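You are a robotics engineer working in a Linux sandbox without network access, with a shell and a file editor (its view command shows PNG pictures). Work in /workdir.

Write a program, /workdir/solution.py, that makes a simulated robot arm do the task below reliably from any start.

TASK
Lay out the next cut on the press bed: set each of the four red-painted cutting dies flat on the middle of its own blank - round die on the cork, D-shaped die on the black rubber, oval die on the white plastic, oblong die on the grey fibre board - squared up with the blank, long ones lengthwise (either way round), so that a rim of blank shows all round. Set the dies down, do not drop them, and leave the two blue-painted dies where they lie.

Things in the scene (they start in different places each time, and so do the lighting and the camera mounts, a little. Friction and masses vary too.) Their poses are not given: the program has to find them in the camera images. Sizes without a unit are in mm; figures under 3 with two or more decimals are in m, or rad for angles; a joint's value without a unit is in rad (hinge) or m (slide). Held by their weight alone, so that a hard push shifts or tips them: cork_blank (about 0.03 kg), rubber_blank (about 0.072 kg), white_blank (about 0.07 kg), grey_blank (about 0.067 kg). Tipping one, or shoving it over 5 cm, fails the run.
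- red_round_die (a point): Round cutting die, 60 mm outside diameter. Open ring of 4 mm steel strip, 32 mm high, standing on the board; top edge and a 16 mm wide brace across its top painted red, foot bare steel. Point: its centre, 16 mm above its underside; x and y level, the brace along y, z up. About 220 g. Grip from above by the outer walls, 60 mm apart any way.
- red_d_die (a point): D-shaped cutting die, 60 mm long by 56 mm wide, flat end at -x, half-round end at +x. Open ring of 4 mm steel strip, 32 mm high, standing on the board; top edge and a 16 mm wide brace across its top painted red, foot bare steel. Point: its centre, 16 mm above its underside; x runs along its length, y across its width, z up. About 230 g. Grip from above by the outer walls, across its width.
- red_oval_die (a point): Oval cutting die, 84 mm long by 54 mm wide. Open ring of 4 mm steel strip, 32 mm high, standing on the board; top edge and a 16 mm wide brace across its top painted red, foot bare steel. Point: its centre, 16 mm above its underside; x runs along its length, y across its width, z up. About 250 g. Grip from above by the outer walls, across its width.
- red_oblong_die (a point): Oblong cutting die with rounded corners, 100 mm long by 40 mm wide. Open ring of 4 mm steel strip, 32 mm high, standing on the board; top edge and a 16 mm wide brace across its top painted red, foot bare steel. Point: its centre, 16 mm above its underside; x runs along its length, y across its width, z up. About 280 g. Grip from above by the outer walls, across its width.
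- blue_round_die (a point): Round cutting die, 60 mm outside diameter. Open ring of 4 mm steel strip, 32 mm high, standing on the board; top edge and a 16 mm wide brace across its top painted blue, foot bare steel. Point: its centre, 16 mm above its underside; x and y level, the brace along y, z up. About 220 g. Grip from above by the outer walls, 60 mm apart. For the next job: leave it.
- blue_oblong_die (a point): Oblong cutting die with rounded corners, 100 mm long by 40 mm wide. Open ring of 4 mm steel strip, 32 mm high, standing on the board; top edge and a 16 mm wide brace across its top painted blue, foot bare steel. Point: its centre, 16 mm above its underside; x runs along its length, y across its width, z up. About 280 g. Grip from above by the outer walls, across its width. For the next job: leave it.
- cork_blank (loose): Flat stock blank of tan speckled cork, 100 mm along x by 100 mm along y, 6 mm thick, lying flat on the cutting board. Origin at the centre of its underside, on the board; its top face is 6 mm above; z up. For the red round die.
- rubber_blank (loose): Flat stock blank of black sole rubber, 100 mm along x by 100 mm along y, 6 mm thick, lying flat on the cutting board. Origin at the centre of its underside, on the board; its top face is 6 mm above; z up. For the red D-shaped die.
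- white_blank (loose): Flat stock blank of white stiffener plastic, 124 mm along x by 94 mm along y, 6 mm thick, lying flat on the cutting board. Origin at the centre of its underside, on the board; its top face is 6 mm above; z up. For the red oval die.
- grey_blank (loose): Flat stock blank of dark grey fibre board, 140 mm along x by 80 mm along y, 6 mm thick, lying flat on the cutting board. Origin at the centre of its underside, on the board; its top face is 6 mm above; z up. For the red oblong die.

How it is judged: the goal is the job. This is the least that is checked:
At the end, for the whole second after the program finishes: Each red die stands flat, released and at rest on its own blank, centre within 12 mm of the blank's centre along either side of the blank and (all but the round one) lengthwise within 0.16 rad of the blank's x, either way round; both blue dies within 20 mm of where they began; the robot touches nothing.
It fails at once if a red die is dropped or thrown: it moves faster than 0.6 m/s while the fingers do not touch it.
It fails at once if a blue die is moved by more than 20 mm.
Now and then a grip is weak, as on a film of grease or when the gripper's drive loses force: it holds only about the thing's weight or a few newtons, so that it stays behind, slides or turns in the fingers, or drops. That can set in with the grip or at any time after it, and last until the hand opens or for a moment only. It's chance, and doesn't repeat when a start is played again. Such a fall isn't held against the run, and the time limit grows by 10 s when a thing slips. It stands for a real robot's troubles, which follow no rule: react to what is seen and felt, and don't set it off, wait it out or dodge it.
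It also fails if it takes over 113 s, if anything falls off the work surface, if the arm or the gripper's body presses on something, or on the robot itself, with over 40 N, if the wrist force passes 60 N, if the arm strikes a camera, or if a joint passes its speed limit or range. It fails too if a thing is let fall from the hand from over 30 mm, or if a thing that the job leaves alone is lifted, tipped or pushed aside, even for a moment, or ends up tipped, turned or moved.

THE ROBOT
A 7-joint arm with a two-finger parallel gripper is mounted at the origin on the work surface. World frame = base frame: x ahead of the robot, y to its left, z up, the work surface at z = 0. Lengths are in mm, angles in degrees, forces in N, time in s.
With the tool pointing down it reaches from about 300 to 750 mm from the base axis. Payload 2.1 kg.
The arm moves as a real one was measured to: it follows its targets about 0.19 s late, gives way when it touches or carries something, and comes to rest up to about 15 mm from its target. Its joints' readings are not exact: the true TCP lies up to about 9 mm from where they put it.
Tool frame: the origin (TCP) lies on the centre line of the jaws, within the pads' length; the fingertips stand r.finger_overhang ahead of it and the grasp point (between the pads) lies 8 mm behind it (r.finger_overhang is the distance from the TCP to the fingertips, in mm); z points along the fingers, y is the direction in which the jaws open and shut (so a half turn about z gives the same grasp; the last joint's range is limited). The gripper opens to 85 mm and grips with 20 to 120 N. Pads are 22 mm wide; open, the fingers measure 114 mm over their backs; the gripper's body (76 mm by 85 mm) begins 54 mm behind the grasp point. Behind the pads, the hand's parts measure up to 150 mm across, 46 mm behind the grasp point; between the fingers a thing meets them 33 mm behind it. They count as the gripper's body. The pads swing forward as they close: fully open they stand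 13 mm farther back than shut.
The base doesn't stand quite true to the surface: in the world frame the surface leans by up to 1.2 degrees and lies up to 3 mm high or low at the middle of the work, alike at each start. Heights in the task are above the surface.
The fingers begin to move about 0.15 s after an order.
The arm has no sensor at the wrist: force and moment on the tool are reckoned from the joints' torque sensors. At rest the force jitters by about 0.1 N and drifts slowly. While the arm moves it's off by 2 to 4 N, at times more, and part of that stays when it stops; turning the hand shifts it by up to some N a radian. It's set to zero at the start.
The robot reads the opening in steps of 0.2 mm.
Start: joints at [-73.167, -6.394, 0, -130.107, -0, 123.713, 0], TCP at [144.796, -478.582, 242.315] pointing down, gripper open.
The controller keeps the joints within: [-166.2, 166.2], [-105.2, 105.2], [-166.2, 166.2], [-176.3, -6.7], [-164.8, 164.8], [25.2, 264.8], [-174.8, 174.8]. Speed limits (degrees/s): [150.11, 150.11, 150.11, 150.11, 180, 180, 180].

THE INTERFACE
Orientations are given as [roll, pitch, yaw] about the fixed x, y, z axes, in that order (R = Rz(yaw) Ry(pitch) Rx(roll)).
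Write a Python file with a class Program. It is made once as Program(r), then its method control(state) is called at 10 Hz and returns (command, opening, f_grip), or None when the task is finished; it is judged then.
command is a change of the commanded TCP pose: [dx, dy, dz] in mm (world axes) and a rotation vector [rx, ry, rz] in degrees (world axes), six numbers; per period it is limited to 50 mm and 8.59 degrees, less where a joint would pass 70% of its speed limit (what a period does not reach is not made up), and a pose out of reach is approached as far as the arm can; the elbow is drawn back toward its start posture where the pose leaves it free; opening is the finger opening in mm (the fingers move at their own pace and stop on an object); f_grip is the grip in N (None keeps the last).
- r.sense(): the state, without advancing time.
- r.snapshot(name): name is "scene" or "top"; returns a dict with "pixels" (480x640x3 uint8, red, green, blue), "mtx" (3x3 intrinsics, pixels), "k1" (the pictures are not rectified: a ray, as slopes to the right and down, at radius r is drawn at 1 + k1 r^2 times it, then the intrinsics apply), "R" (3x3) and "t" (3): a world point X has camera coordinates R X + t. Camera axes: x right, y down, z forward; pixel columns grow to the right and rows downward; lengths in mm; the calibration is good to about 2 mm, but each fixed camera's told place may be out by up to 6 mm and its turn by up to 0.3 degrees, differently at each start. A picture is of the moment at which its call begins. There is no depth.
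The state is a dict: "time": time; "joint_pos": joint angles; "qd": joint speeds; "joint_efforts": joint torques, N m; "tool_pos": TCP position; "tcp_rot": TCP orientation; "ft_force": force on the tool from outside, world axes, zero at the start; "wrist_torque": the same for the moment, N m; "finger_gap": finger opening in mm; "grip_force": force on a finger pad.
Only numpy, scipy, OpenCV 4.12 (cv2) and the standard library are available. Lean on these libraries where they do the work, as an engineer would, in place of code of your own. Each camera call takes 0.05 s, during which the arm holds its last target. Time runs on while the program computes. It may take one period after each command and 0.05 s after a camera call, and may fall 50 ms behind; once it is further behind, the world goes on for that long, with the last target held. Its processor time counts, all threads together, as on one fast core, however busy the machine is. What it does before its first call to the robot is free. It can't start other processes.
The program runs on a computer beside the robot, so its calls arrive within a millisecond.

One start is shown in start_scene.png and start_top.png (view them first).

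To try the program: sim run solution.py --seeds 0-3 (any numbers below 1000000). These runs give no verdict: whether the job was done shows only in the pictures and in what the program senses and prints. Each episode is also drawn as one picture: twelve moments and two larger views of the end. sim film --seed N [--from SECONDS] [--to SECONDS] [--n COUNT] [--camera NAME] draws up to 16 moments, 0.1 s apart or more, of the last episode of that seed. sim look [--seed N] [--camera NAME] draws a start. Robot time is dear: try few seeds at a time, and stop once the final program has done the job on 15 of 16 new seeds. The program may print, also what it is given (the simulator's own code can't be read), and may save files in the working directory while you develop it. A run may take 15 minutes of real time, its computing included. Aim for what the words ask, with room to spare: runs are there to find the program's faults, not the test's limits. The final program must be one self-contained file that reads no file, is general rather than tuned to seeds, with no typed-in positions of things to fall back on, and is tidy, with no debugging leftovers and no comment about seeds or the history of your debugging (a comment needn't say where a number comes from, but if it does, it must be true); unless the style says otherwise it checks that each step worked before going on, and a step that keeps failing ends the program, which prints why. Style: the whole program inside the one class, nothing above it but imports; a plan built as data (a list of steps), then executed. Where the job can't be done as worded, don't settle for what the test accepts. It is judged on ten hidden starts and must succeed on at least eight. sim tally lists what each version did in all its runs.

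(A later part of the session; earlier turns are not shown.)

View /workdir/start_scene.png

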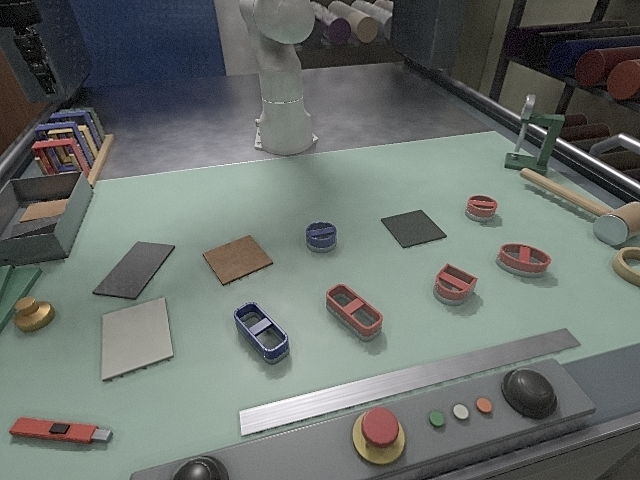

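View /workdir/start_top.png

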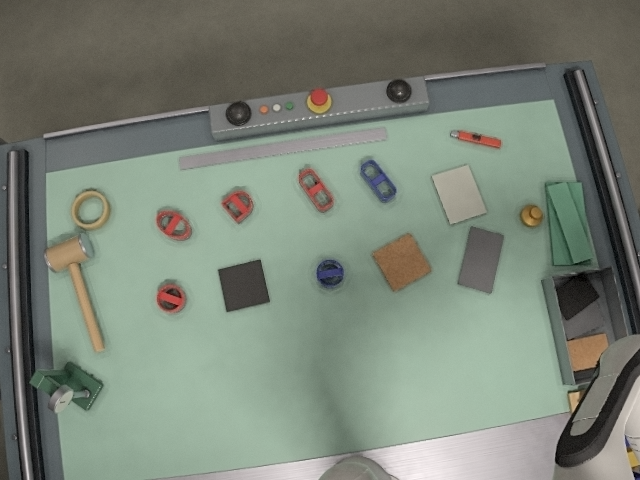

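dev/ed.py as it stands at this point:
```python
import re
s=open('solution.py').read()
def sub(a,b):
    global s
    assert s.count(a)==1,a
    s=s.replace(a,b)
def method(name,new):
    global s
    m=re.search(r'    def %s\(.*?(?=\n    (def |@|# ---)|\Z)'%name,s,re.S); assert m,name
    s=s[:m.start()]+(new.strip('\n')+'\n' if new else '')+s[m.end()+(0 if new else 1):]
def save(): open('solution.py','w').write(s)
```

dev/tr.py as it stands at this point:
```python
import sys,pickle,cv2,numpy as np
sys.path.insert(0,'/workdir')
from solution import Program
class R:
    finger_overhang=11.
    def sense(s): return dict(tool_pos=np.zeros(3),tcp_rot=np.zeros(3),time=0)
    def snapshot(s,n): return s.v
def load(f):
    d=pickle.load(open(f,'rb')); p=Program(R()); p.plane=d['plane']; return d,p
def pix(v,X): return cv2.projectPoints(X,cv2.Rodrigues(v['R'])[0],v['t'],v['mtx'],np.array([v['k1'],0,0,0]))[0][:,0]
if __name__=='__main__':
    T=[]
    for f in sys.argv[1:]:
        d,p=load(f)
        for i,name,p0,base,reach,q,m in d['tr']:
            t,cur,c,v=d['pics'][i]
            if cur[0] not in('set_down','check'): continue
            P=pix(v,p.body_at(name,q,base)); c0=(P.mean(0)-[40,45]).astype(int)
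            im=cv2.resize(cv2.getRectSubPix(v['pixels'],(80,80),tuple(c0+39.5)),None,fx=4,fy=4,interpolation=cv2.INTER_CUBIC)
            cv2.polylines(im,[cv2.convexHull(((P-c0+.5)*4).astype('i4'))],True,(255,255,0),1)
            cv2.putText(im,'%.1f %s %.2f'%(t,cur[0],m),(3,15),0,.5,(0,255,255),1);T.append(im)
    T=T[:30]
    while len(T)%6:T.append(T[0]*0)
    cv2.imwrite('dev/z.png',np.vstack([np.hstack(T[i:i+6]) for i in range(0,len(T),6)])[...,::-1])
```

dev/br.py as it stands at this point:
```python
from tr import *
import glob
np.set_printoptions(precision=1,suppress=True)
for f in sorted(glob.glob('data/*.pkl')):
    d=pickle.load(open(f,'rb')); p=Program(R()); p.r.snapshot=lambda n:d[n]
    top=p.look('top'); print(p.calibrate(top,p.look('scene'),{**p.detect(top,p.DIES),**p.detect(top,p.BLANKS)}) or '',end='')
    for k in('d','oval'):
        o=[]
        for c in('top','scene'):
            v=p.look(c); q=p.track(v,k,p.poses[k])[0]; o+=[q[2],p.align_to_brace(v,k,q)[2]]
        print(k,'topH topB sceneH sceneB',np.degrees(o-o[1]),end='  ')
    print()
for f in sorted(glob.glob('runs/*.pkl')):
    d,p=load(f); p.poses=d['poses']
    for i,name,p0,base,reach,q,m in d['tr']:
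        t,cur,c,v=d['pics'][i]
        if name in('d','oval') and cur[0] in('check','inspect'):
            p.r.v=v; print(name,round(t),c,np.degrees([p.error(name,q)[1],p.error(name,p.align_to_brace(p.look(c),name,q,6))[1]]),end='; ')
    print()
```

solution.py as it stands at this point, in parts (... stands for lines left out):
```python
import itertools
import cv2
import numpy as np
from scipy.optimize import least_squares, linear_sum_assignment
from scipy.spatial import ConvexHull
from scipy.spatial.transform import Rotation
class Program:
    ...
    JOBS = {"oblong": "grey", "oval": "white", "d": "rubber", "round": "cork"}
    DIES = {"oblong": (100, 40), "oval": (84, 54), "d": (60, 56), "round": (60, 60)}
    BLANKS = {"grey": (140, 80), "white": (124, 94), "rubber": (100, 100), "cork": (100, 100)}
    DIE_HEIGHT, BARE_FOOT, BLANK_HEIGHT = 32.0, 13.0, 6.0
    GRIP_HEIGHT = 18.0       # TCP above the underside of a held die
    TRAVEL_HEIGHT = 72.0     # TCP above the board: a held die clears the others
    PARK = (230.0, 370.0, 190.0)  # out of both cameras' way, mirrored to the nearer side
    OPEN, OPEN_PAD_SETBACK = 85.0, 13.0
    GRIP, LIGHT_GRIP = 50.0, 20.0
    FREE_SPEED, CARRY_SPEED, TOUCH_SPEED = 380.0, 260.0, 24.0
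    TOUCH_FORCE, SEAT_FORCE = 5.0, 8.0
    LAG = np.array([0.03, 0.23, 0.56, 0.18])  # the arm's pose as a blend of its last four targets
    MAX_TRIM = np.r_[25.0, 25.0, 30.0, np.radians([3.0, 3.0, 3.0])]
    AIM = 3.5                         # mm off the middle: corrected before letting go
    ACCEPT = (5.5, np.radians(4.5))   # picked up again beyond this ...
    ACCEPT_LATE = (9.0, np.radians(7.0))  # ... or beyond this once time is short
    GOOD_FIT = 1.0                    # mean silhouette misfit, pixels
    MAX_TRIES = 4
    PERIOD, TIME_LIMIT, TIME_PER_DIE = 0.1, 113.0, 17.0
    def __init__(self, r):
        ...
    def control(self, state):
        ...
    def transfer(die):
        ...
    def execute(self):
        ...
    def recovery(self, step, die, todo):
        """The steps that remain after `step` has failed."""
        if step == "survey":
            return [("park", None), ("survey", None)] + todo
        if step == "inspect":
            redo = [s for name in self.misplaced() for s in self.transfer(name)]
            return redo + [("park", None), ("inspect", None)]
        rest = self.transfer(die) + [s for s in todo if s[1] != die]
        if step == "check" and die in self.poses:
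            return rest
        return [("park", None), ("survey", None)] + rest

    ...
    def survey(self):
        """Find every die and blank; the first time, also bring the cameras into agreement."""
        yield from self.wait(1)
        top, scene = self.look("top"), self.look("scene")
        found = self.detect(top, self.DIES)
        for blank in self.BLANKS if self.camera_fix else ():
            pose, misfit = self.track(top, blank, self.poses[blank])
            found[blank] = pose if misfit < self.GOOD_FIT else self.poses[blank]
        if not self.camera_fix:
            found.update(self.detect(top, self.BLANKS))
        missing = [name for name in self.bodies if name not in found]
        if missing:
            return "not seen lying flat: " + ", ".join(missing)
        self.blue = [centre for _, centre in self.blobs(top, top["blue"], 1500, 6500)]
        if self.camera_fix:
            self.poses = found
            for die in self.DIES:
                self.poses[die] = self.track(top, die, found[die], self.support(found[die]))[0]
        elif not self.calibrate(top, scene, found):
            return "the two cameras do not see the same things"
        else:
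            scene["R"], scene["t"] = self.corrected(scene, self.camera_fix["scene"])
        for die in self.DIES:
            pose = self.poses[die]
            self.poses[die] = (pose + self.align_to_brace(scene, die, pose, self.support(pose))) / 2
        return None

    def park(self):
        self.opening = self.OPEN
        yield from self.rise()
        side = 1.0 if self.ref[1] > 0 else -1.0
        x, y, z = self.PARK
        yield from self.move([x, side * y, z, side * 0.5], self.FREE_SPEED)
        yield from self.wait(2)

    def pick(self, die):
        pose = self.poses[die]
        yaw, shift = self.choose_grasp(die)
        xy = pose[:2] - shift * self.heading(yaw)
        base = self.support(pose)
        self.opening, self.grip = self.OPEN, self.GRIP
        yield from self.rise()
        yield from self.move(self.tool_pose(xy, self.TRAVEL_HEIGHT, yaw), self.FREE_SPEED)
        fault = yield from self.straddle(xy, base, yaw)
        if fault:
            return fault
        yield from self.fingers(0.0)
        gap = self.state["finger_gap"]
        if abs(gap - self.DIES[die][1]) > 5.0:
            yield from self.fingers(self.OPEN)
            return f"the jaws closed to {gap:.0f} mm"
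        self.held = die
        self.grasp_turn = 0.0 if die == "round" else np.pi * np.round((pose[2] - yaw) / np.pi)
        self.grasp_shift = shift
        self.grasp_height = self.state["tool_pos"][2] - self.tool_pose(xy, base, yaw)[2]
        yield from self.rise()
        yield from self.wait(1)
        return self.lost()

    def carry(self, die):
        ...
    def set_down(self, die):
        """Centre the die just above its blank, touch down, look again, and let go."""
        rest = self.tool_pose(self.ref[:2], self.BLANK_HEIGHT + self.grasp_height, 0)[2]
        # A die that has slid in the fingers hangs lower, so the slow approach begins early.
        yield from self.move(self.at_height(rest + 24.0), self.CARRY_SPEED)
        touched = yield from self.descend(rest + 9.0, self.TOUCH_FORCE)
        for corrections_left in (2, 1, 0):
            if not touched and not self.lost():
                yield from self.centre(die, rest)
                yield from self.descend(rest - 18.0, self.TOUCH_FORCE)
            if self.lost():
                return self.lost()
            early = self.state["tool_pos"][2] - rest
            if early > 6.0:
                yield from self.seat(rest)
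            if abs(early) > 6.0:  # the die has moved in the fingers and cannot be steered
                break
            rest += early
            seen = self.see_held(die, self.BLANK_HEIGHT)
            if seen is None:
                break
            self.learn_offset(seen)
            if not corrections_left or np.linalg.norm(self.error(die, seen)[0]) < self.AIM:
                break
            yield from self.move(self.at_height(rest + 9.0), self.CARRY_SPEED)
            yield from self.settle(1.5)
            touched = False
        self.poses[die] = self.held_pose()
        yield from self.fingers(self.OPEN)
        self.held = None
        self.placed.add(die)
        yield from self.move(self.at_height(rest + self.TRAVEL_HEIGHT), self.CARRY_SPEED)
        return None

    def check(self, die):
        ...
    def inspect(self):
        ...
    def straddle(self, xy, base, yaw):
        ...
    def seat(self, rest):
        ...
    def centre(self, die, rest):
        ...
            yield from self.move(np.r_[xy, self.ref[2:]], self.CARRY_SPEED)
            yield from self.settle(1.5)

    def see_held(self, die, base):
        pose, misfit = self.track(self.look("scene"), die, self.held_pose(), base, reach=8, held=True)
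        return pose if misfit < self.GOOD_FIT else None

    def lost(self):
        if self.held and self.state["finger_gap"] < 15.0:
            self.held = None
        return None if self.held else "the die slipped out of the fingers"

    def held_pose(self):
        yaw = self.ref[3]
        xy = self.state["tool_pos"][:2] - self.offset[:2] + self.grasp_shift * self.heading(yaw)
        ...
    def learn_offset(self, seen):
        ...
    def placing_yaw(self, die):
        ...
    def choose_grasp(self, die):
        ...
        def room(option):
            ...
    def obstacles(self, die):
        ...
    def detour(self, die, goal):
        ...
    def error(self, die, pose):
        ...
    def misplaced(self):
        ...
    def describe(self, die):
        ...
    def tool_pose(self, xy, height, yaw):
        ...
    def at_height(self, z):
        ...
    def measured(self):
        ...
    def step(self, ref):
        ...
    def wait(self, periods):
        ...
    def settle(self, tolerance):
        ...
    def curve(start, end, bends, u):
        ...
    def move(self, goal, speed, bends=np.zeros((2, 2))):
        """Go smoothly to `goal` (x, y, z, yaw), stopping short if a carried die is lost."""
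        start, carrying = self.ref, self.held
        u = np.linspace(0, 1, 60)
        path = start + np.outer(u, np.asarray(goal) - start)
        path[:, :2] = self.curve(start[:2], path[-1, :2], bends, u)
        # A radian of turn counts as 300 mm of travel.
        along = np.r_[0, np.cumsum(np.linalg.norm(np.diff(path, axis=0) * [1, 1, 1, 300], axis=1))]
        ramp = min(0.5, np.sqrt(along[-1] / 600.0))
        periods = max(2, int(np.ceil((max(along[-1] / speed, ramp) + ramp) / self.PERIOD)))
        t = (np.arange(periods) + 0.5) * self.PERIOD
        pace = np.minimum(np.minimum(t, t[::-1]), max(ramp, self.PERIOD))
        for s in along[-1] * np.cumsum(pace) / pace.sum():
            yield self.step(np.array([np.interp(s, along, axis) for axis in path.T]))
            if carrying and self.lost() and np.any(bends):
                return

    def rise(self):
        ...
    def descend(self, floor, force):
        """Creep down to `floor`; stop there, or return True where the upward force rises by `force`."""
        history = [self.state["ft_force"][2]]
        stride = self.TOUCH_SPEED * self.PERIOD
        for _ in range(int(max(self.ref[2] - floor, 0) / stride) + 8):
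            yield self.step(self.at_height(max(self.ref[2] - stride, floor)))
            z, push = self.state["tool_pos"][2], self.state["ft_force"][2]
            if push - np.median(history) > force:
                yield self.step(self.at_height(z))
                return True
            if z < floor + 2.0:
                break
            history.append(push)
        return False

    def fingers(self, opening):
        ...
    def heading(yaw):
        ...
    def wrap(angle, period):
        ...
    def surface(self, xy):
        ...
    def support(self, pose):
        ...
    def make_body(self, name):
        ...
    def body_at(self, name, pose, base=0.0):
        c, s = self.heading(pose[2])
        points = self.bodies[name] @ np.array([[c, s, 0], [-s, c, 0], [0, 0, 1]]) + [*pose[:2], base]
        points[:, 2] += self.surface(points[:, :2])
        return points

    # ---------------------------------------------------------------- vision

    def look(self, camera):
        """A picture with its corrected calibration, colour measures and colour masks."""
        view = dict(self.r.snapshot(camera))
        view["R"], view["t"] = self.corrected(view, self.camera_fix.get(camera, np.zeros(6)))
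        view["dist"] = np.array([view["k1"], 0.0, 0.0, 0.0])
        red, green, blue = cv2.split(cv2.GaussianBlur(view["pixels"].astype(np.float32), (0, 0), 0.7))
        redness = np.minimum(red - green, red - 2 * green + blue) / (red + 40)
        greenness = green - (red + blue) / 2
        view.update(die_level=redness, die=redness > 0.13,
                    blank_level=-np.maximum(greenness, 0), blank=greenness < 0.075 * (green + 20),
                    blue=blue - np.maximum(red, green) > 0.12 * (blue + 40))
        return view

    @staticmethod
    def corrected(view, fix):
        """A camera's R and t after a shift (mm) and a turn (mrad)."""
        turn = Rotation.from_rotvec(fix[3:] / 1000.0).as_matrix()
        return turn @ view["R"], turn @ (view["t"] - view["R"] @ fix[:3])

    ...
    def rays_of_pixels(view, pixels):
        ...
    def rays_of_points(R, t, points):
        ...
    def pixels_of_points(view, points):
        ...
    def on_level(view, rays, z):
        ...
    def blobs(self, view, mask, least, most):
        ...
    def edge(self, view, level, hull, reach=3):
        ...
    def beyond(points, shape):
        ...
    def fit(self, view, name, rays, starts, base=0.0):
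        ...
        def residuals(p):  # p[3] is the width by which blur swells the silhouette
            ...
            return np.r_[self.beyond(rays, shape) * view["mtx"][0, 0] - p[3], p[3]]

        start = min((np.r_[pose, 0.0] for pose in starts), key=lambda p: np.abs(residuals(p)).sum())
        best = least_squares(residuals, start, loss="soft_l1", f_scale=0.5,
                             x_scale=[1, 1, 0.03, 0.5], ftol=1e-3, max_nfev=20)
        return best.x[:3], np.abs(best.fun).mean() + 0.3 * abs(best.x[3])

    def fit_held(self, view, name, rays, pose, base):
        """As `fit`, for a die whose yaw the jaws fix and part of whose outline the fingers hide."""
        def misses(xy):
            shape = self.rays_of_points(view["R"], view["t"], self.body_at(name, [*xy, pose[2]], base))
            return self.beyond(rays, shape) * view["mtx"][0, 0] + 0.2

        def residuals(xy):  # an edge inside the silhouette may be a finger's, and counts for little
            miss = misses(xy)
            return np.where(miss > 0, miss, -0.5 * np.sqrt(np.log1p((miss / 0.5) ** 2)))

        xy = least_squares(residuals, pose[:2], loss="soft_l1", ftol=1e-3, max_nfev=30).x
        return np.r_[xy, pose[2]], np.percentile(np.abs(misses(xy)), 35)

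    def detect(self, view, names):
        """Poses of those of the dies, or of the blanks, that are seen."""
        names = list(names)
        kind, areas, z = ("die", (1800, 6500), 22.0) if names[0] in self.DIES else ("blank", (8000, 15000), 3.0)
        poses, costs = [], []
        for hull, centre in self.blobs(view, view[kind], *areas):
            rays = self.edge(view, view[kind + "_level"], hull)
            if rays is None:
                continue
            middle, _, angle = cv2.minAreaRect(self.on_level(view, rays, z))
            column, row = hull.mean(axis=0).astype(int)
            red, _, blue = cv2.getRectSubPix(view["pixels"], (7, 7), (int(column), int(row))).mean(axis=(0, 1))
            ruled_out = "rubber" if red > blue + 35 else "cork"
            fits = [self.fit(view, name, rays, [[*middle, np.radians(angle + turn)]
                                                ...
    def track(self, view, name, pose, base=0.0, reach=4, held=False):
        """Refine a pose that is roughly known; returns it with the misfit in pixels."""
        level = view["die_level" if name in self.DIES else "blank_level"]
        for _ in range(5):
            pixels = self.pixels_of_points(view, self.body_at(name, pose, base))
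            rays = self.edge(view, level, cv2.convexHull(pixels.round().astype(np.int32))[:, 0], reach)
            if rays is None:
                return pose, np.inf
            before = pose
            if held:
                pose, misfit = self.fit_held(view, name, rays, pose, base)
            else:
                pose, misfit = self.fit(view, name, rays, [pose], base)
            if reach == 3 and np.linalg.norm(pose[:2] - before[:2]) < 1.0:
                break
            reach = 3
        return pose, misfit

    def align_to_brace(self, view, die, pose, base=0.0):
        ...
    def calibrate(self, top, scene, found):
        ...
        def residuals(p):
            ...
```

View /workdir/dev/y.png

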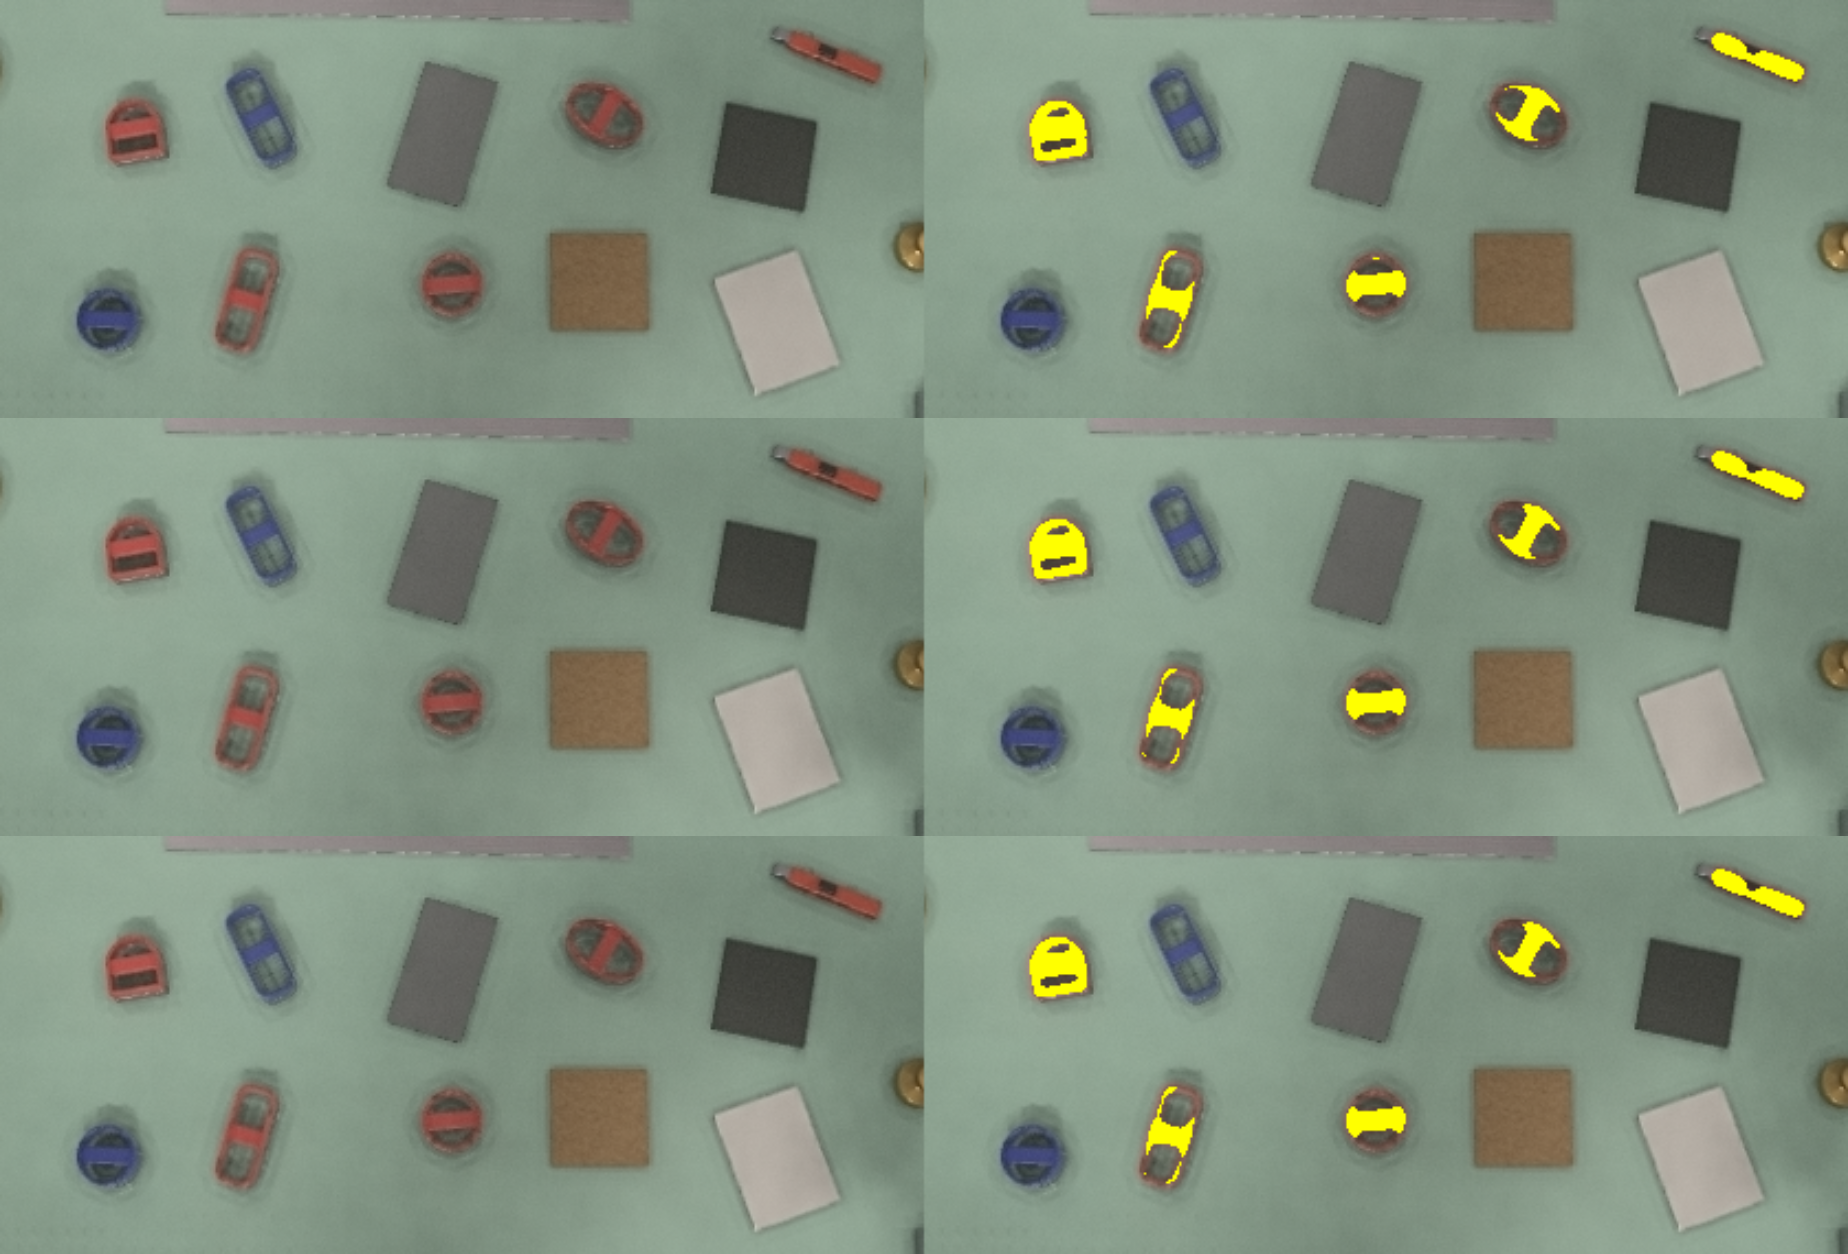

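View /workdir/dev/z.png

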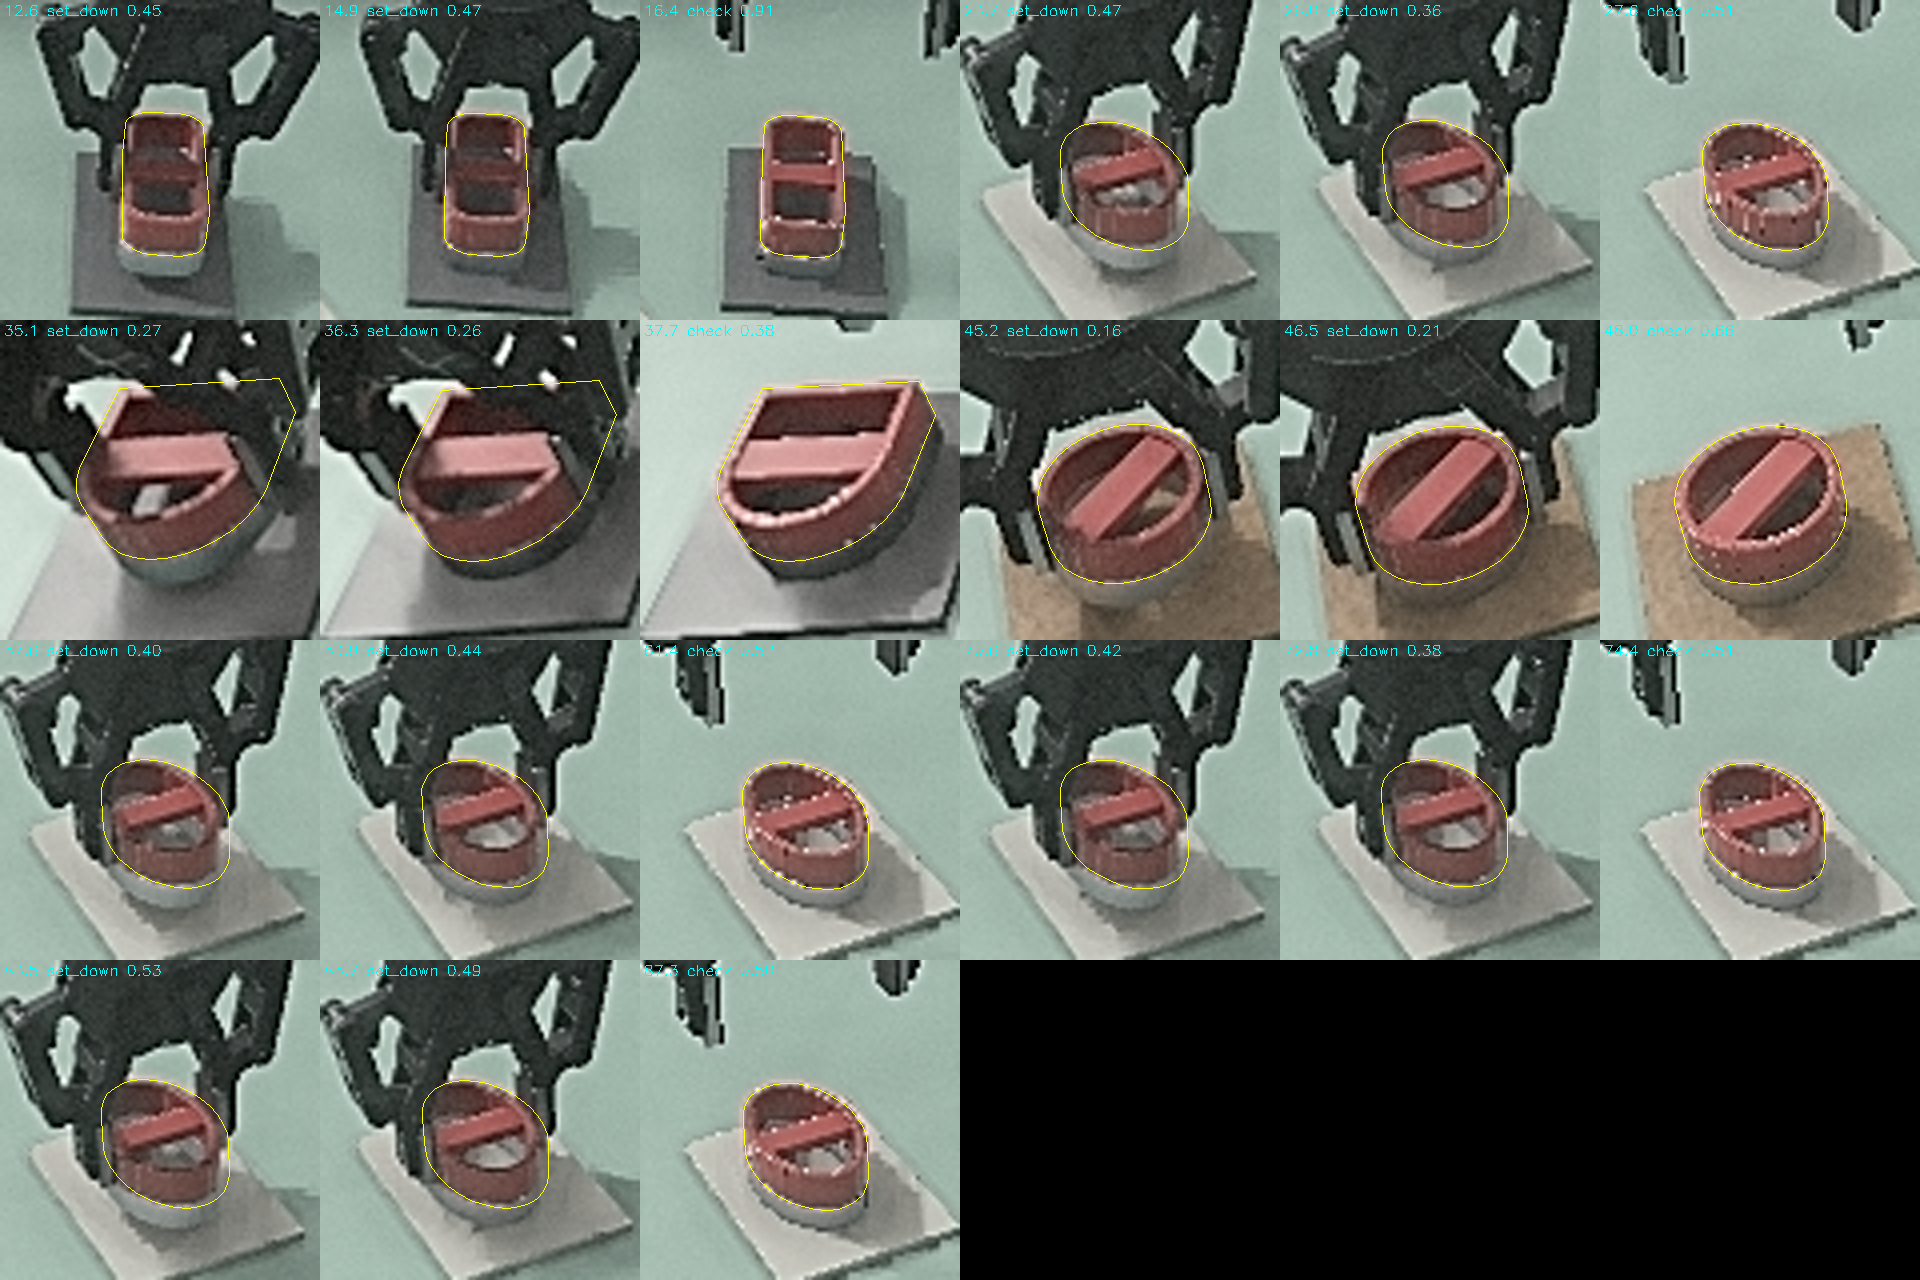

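```bash
cd /workdir; cat > dev/e4.py <<'E'
from ed import *
method("look",'''
    def look(self, camera):
        """A picture with its corrected calibration and its colour measures."""
        view = dict(self.r.snapshot(camera))
        view["R"], view["t"] = self.corrected(view, self.camera_fix.get(camera, np.zeros(6)))
        view["dist"] = np.array([view["k1"], 0.0, 0.0, 0.0])
        red, green, blue = cv2.split(cv2.GaussianBlur(view["pixels"].astype(np.float32), (0, 0), 0.7))
        greenness = green - (red + blue) / 2
        view.update(red=np.minimum(red - green, red - 2 * green + blue) / (red + 40),
                    blue=(blue - np.maximum(red, green)) / (blue + 40),
                    green=greenness / (green + 20),
                    off_board=-np.maximum(greenness, 0))
        return view
''')
sub('self.blobs(top, top["blue"], 1500, 6500)','self.blobs(top, top["blue"] > 0.08, 500, 6500)')
sub('view["die_level" if name in self.DIES else "blank_level"]','view["red" if name in self.DIES else "off_board"]')
method("detect",'''
    def candidates(self, view, dies):
        """Edge rays of each patch that may be a red die, or a blank, with the name its colour rules out.

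        Several thresholds are tried, since a die's thin wall pales with the light and the ground.
        """
        masks = ([view["red"] > level for level in (-0.03, 0.05, 0.13, 0.2)] if dies else
                 [view["green"] < level for level in (0.075, 0.05)])
        for mask in masks:
            for hull, centre in self.blobs(view, mask, *((1800, 6500) if dies else (8000, 15000))):
                middle = tuple(hull.min(axis=0) / 2 + hull.max(axis=0) / 2)
                if dies and cv2.getRectSubPix(view["red"], (9, 9), middle).max() < 0.18:
                    continue
                red, _, blue = cv2.getRectSubPix(view["pixels"], (9, 9), middle).mean(axis=(0, 1))
                rays = self.edge(view, view["red" if dies else "off_board"], hull)
                if rays is not None:
                    yield centre, rays, "rubber" if red > blue + 30 else "cork"

    def detect(self, view, sizes):
        """Poses of those of the dies, or of the blanks, that are seen."""
        names, dies = list(sizes), sizes is self.DIES
        patches = []  # each is a centre and, for every name, the best (pose, misfit) so far
        for centre, rays, ruled_out in self.candidates(view, dies):
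            fits = next((fits for at, fits in patches if np.linalg.norm(at - centre) < 35.0), None)
            if fits is None:
                fits = [(None, 100.0)] * len(names)
                patches.append((centre, fits))
            middle, _, angle = cv2.minAreaRect(self.on_level(view, rays, 22.0 if dies else 3.0))
            for j, name in enumerate(names):
                starts = [[*middle, np.radians(angle + turn)] for turn in range(0, 360, 15 if name == "d" else 90)]
                if name != ruled_out:
                    fits[j] = min(fits[j], self.fit(view, name, rays, starts), key=lambda fit: fit[1])
        costs = [[misfit for _, misfit in fits] for _, fits in patches]
        pairs = zip(*linear_sum_assignment(costs)) if costs else []
        return {names[j]: patches[i][1][j][0] for i, j in pairs if costs[i][j] < 1.5 * self.GOOD_FIT}
''')
method("fit_held",'''
    def fit_held(self, view, name, rays, pose, base):
        """As `fit`, for a die whose yaw the jaws fix and part of whose outline the fingers hide."""
        def misses(xy):
            shape = self.rays_of_points(view["R"], view["t"], self.body_at(name, [*xy, pose[2]], base))
            return self.beyond(rays, shape) * view["mtx"][0, 0] + 0.2

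        def residuals(xy):  # an edge inside the silhouette may still be the hand's, and counts for less
            miss = misses(xy)
            return np.where(miss > 0, miss, -np.sqrt(np.log1p(miss ** 2)))

        along, across = self.heading(pose[2]), self.heading(pose[2] + np.pi / 2)
        across *= np.sign(across @ (self.viewpoint[:2] - pose[:2]))
        wall = self.DIES[name][1] / 2
        near_finger = np.array([[*(pose[:2] + x * along + y * across), self.surface(pose[:2]) + base + z]
                                for x in (-20, 20) for y in (wall - 4, wall + 30) for z in (5, 80)])
        rays = rays[self.beyond(rays, self.rays_of_points(view["R"], view["t"], near_finger)) > 0]
        if len(rays) < 15:
            return pose, np.inf
        xy = least_squares(residuals, pose[:2], loss="soft_l1", ftol=1e-3, max_nfev=30).x
        return np.r_[xy, pose[2]], np.percentile(np.abs(misses(xy)), 40)
''')
# motion and grip reactions
sub('''            return [("park", None), ("survey", None)] + todo''','''            return [("change_sides", None), ("survey", None)] + todo''')
method("park",'''
    def park(self, side=None):
        yield from self.rise()
        self.opening = self.OPEN
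        side = side or np.sign(self.ref[1]) or 1.0
        x, y, z = self.PARK
        yield from self.travel([x, side * y, z, side * 0.5])
        yield from self.wait(2)

    def change_sides(self):
        yield from self.park(-np.sign(self.ref[1]))
''')
sub("yield from self.move(self.tool_pose(xy, self.TRAVEL_HEIGHT, yaw), self.FREE_SPEED)","yield from self.travel(self.tool_pose(xy, self.TRAVEL_HEIGHT, yaw))")
sub('''        yield from self.rise()
        yield from self.wait(1)
        return self.lost()
''','''        return (yield from self.lift())
''')
sub("    def seat(",'''    def lift(self):
        """Raise the die; if the grip is felt to be weak, put it back down and let go."""
        standing = self.state["tool_pos"][2]
        for command in itertools.chain(self.rise(), self.wait(1)):
            yield command
            if self.lost():
                return self.lost()
            if self.state["grip_force"] < self.GRIP / 2:
                yield from self.move(self.at_height(self.state["tool_pos"][2]), self.CARRY_SPEED)
                yield from self.descend(standing, self.TOUCH_FORCE)
                if not self.lost():
                    yield from self.release()
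                return "the grip was weak"
        return None

    def release(self):
        self.held = None
        yield from self.fingers(self.OPEN)

    def seat(''')
sub('''        yield from self.fingers(self.OPEN)
        self.held = None
        self.placed''','''        yield from self.release()
        self.placed''')
sub('''self.state["finger_gap"] < 15.0''','''self.state["finger_gap"] < self.DIES[self.held][1] - 10.0''')
sub("    def lost(self):\n",'    def lost(self):\n        """The reason, if the die is no longer between the fingers."""\n')
sub("            if carrying and self.lost() and np.any(bends):\n                return\n",'''            if carrying and self.lost():
                return

    def travel(self, goal):
        """Move the empty hand, swinging wide of the robot's base."""
        nearest = np.linalg.norm(self.curve(self.ref[:2], goal[:2], np.zeros((2, 2)), np.linspace(0, 1, 20)), axis=1)
        swing = max(380.0 - nearest.min(), 0.0) / 0.75
        yield from self.move(goal, self.FREE_SPEED, np.array([[swing, 0.0]] * 2))
''')
sub("        stride = self.TOUCH_SPEED * self.PERIOD\n","        stride, carrying = self.TOUCH_SPEED * self.PERIOD, self.held\n")
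sub("            if z < floor + 2.0:\n","            if z < floor + 2.0 or (carrying and self.lost()):\n")
sub('''        touched = yield from self.descend(rest + 9.0, self.TOUCH_FORCE)
''','''        touched = not self.lost() and (yield from self.descend(rest + 9.0, self.TOUCH_FORCE))
''')
sub('''                yield from self.centre(die, rest)
''','''                yield from self.centre(die, rest)
            if not touched and not self.lost():
''')
save()
E
python3 dev/e4.py; cat > dev/off.py <<'E'
from tr import *
import glob,time
np.set_printoptions(precision=1,suppress=True)
E=[];W=0
for f in sorted(glob.glob('runs/*.pkl')):
    d,p=load(f); T=d['tr']
    sc=[x for x in d['pics'] if x[2]=='scene']
    if sc:
        v=sc[0][3]; p.viewpoint=-v['R'].T@v['t']
    for a,b in zip(T,T[1:]):
        if d['pics'][a[0]][1][0]=='set_down' and d['pics'][b[0]][1][0]=='check':
            p.r.v=d['pics'][a[0]][3]; v=p.look('scene'); q,m=p.track(v,a[1],a[2],6,8,True)
            E.append((a[1],*(a[5]-b[5])[:2],*(q-b[5])[:2],m))
    for t,cur,c,v in d['pics']:
        if c!='top':continue
        p.r.v=v; v=p.look('top'); t0=time.process_time(); F=p.detect(v,p.DIES); B=p.detect(v,p.BLANKS) if t<4 else {}
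        dt=time.process_time()-t0
        ms=[p.track(v,k,F[k],6 if cur[0]=='inspect' else 0)[1] for k in F]+[p.track(v,k,B[k])[1] for k in B]
        print(f[-8:-4],round(t),len(F),len(B),len(p.blobs(v,v['blue']>.08,500,6500)),'%.2fs'%dt,np.round(ms,2).tolist())
for k in Program.DIES:
    A=np.array([e[1:] for e in E if e[0]==k]); print(k,'old',np.hypot(A[:,0],A[:,1]),'\n   new',np.hypot(A[:,2],A[:,3]),A[:,4].max())
E
OMP_NUM_THREADS=1 python3 dev/off.py
```

```text
9617 0 4 4 2 1.69s [0.35, 0.44, 0.47, 0.27, 0.29, 0.17, 0.21, 0.2]
9617 50 4 0 2 1.16s [0.35, 0.46, 0.49, 0.44]
9617 81 4 0 2 0.93s [0.64, 0.42, 0.49, 0.42]
6676 0 4 4 2 1.65s [0.35, 0.47, 0.51, 0.35, 0.15, 0.33, 0.18, 0.33]
1699 0 4 4 3 1.59s [0.56, 0.36, 0.31, 0.3, 0.27, 0.25, 0.31, 0.24]
1699 52 4 0 2 1.11s [0.37, 0.36, 0.63, 0.48]
5207 0 4 4 2 1.82s [0.35, 0.47, 0.52, 0.35, 0.15, 0.33, 0.18, 0.33]
5207 61 4 0 2 1.13s [0.56, 0.49, 0.63, 0.51]
1678 0 4 4 2 1.58s [0.4, 0.48, 0.49, 0.58, 0.19, 0.22, 0.32, 0.18]
1678 79 4 0 2 1.02s [0.6, 0.68, 0.37, 0.4]
1678 92 4 0 2 1.11s [0.58, 0.77, 0.4, 0.42]
2955 0 4 4 2 1.18s [0.4, 0.47, 0.36, 0.4, 0.25, 0.19, 0.27, 0.23]
2955 2 4 4 2 1.20s [0.4, 0.48, 0.36, 0.41, 0.21, 0.16, 0.24, 0.23]
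2955 3 4 4 2 1.21s [0.42, 0.47, 0.35, 0.42, 0.22, 0.21, 0.24, 0.24]
2955 3 4 4 2 1.25s [0.41, 0.47, 0.36, 0.4, 0.2, 0.17, 0.26, 0.22]
1989 0 4 4 2 1.44s [0.39, 0.23, 0.42, 0.45, 0.29, 0.34, 0.2, 0.25]
1989 52 4 0 2 1.01s [0.57, 0.32, 0.64, 0.3]
9432 0 4 4 2 1.52s [0.52, 0.5, 0.52, 0.37, 0.3, 0.21, 0.25, 0.31]
9432 51 4 0 2 1.11s [0.63, 0.43, 0.45, 0.68]
4851 0 4 4 2 1.78s [0.35, 0.29, 0.51, 0.28, 0.19, 0.24, 0.17, 0.25]
4851 53 4 0 2 1.33s [0.3, 0.27, 0.72, 0.62]
4264 0 4 4 2 2.38s [0.25, 0.46, 0.55, 0.4, 0.21, 0.27, 0.17, 0.29]
4264 50 4 0 2 1.46s [0.5, 0.64, 0.28, 0.71]
4264 64 4 0 2 1.04s [0.45, 0.63, 0.28, 0.74]
4264 77 4 0 2 1.06s [0.48, 0.64, 0.28, 0.71]
4264 89 4 0 2 1.00s [0.44, 0.62, 0.27, 0.73]
6055 0 4 4 2 1.55s [0.36, 0.36, 0.4, 0.47, 0.18, 0.15, 0.18, 0.34]
6055 59 4 0 2 0.84s [0.31, 0.49, 0.69, 0.65]
6055 76 4 0 2 0.91s [0.33, 0.52, 0.67, 0.62]
oblong old [4.3 3.1 1.3 1.1 2.1 1.1 0.6 1.2 1.4 2.  1.4] 
   new [1.4 0.9 2.9 1.4 2.  1.7 0.7 1.3 2.2 3.  1.9] 0.642279013650918
oval old [0.7 5.3 7.6 7.2 7.2 1.3 1.2 0.4 0.8 0.7 0.6 4.2 3.9 3.  4.1 1.3] 
   new [0.8 2.1 1.9 1.9 2.  1.3 1.  0.5 0.7 0.2 0.9 1.3 1.8 1.9 1.9 1.4] 0.44356183582853165
d old [3.1 0.9 2.2 0.9 1.  0.9 0.4 1.2 1.1 1.4 0.2 0.9 1.9] 
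   new [0.2 0.8 1.4 0.4 1.  1.  0.5 0.6 1.6 1.6 0.6 0.8 2.4] 0.3984823187403721
round old [0.6 1.8 0.4 1.5 0.6 1.  0.5 0.5 0.5] 
   new [0.4 2.  0.2 1.  0.4 1.1 1.  0.4 0.3] 0.40135589614191747
```

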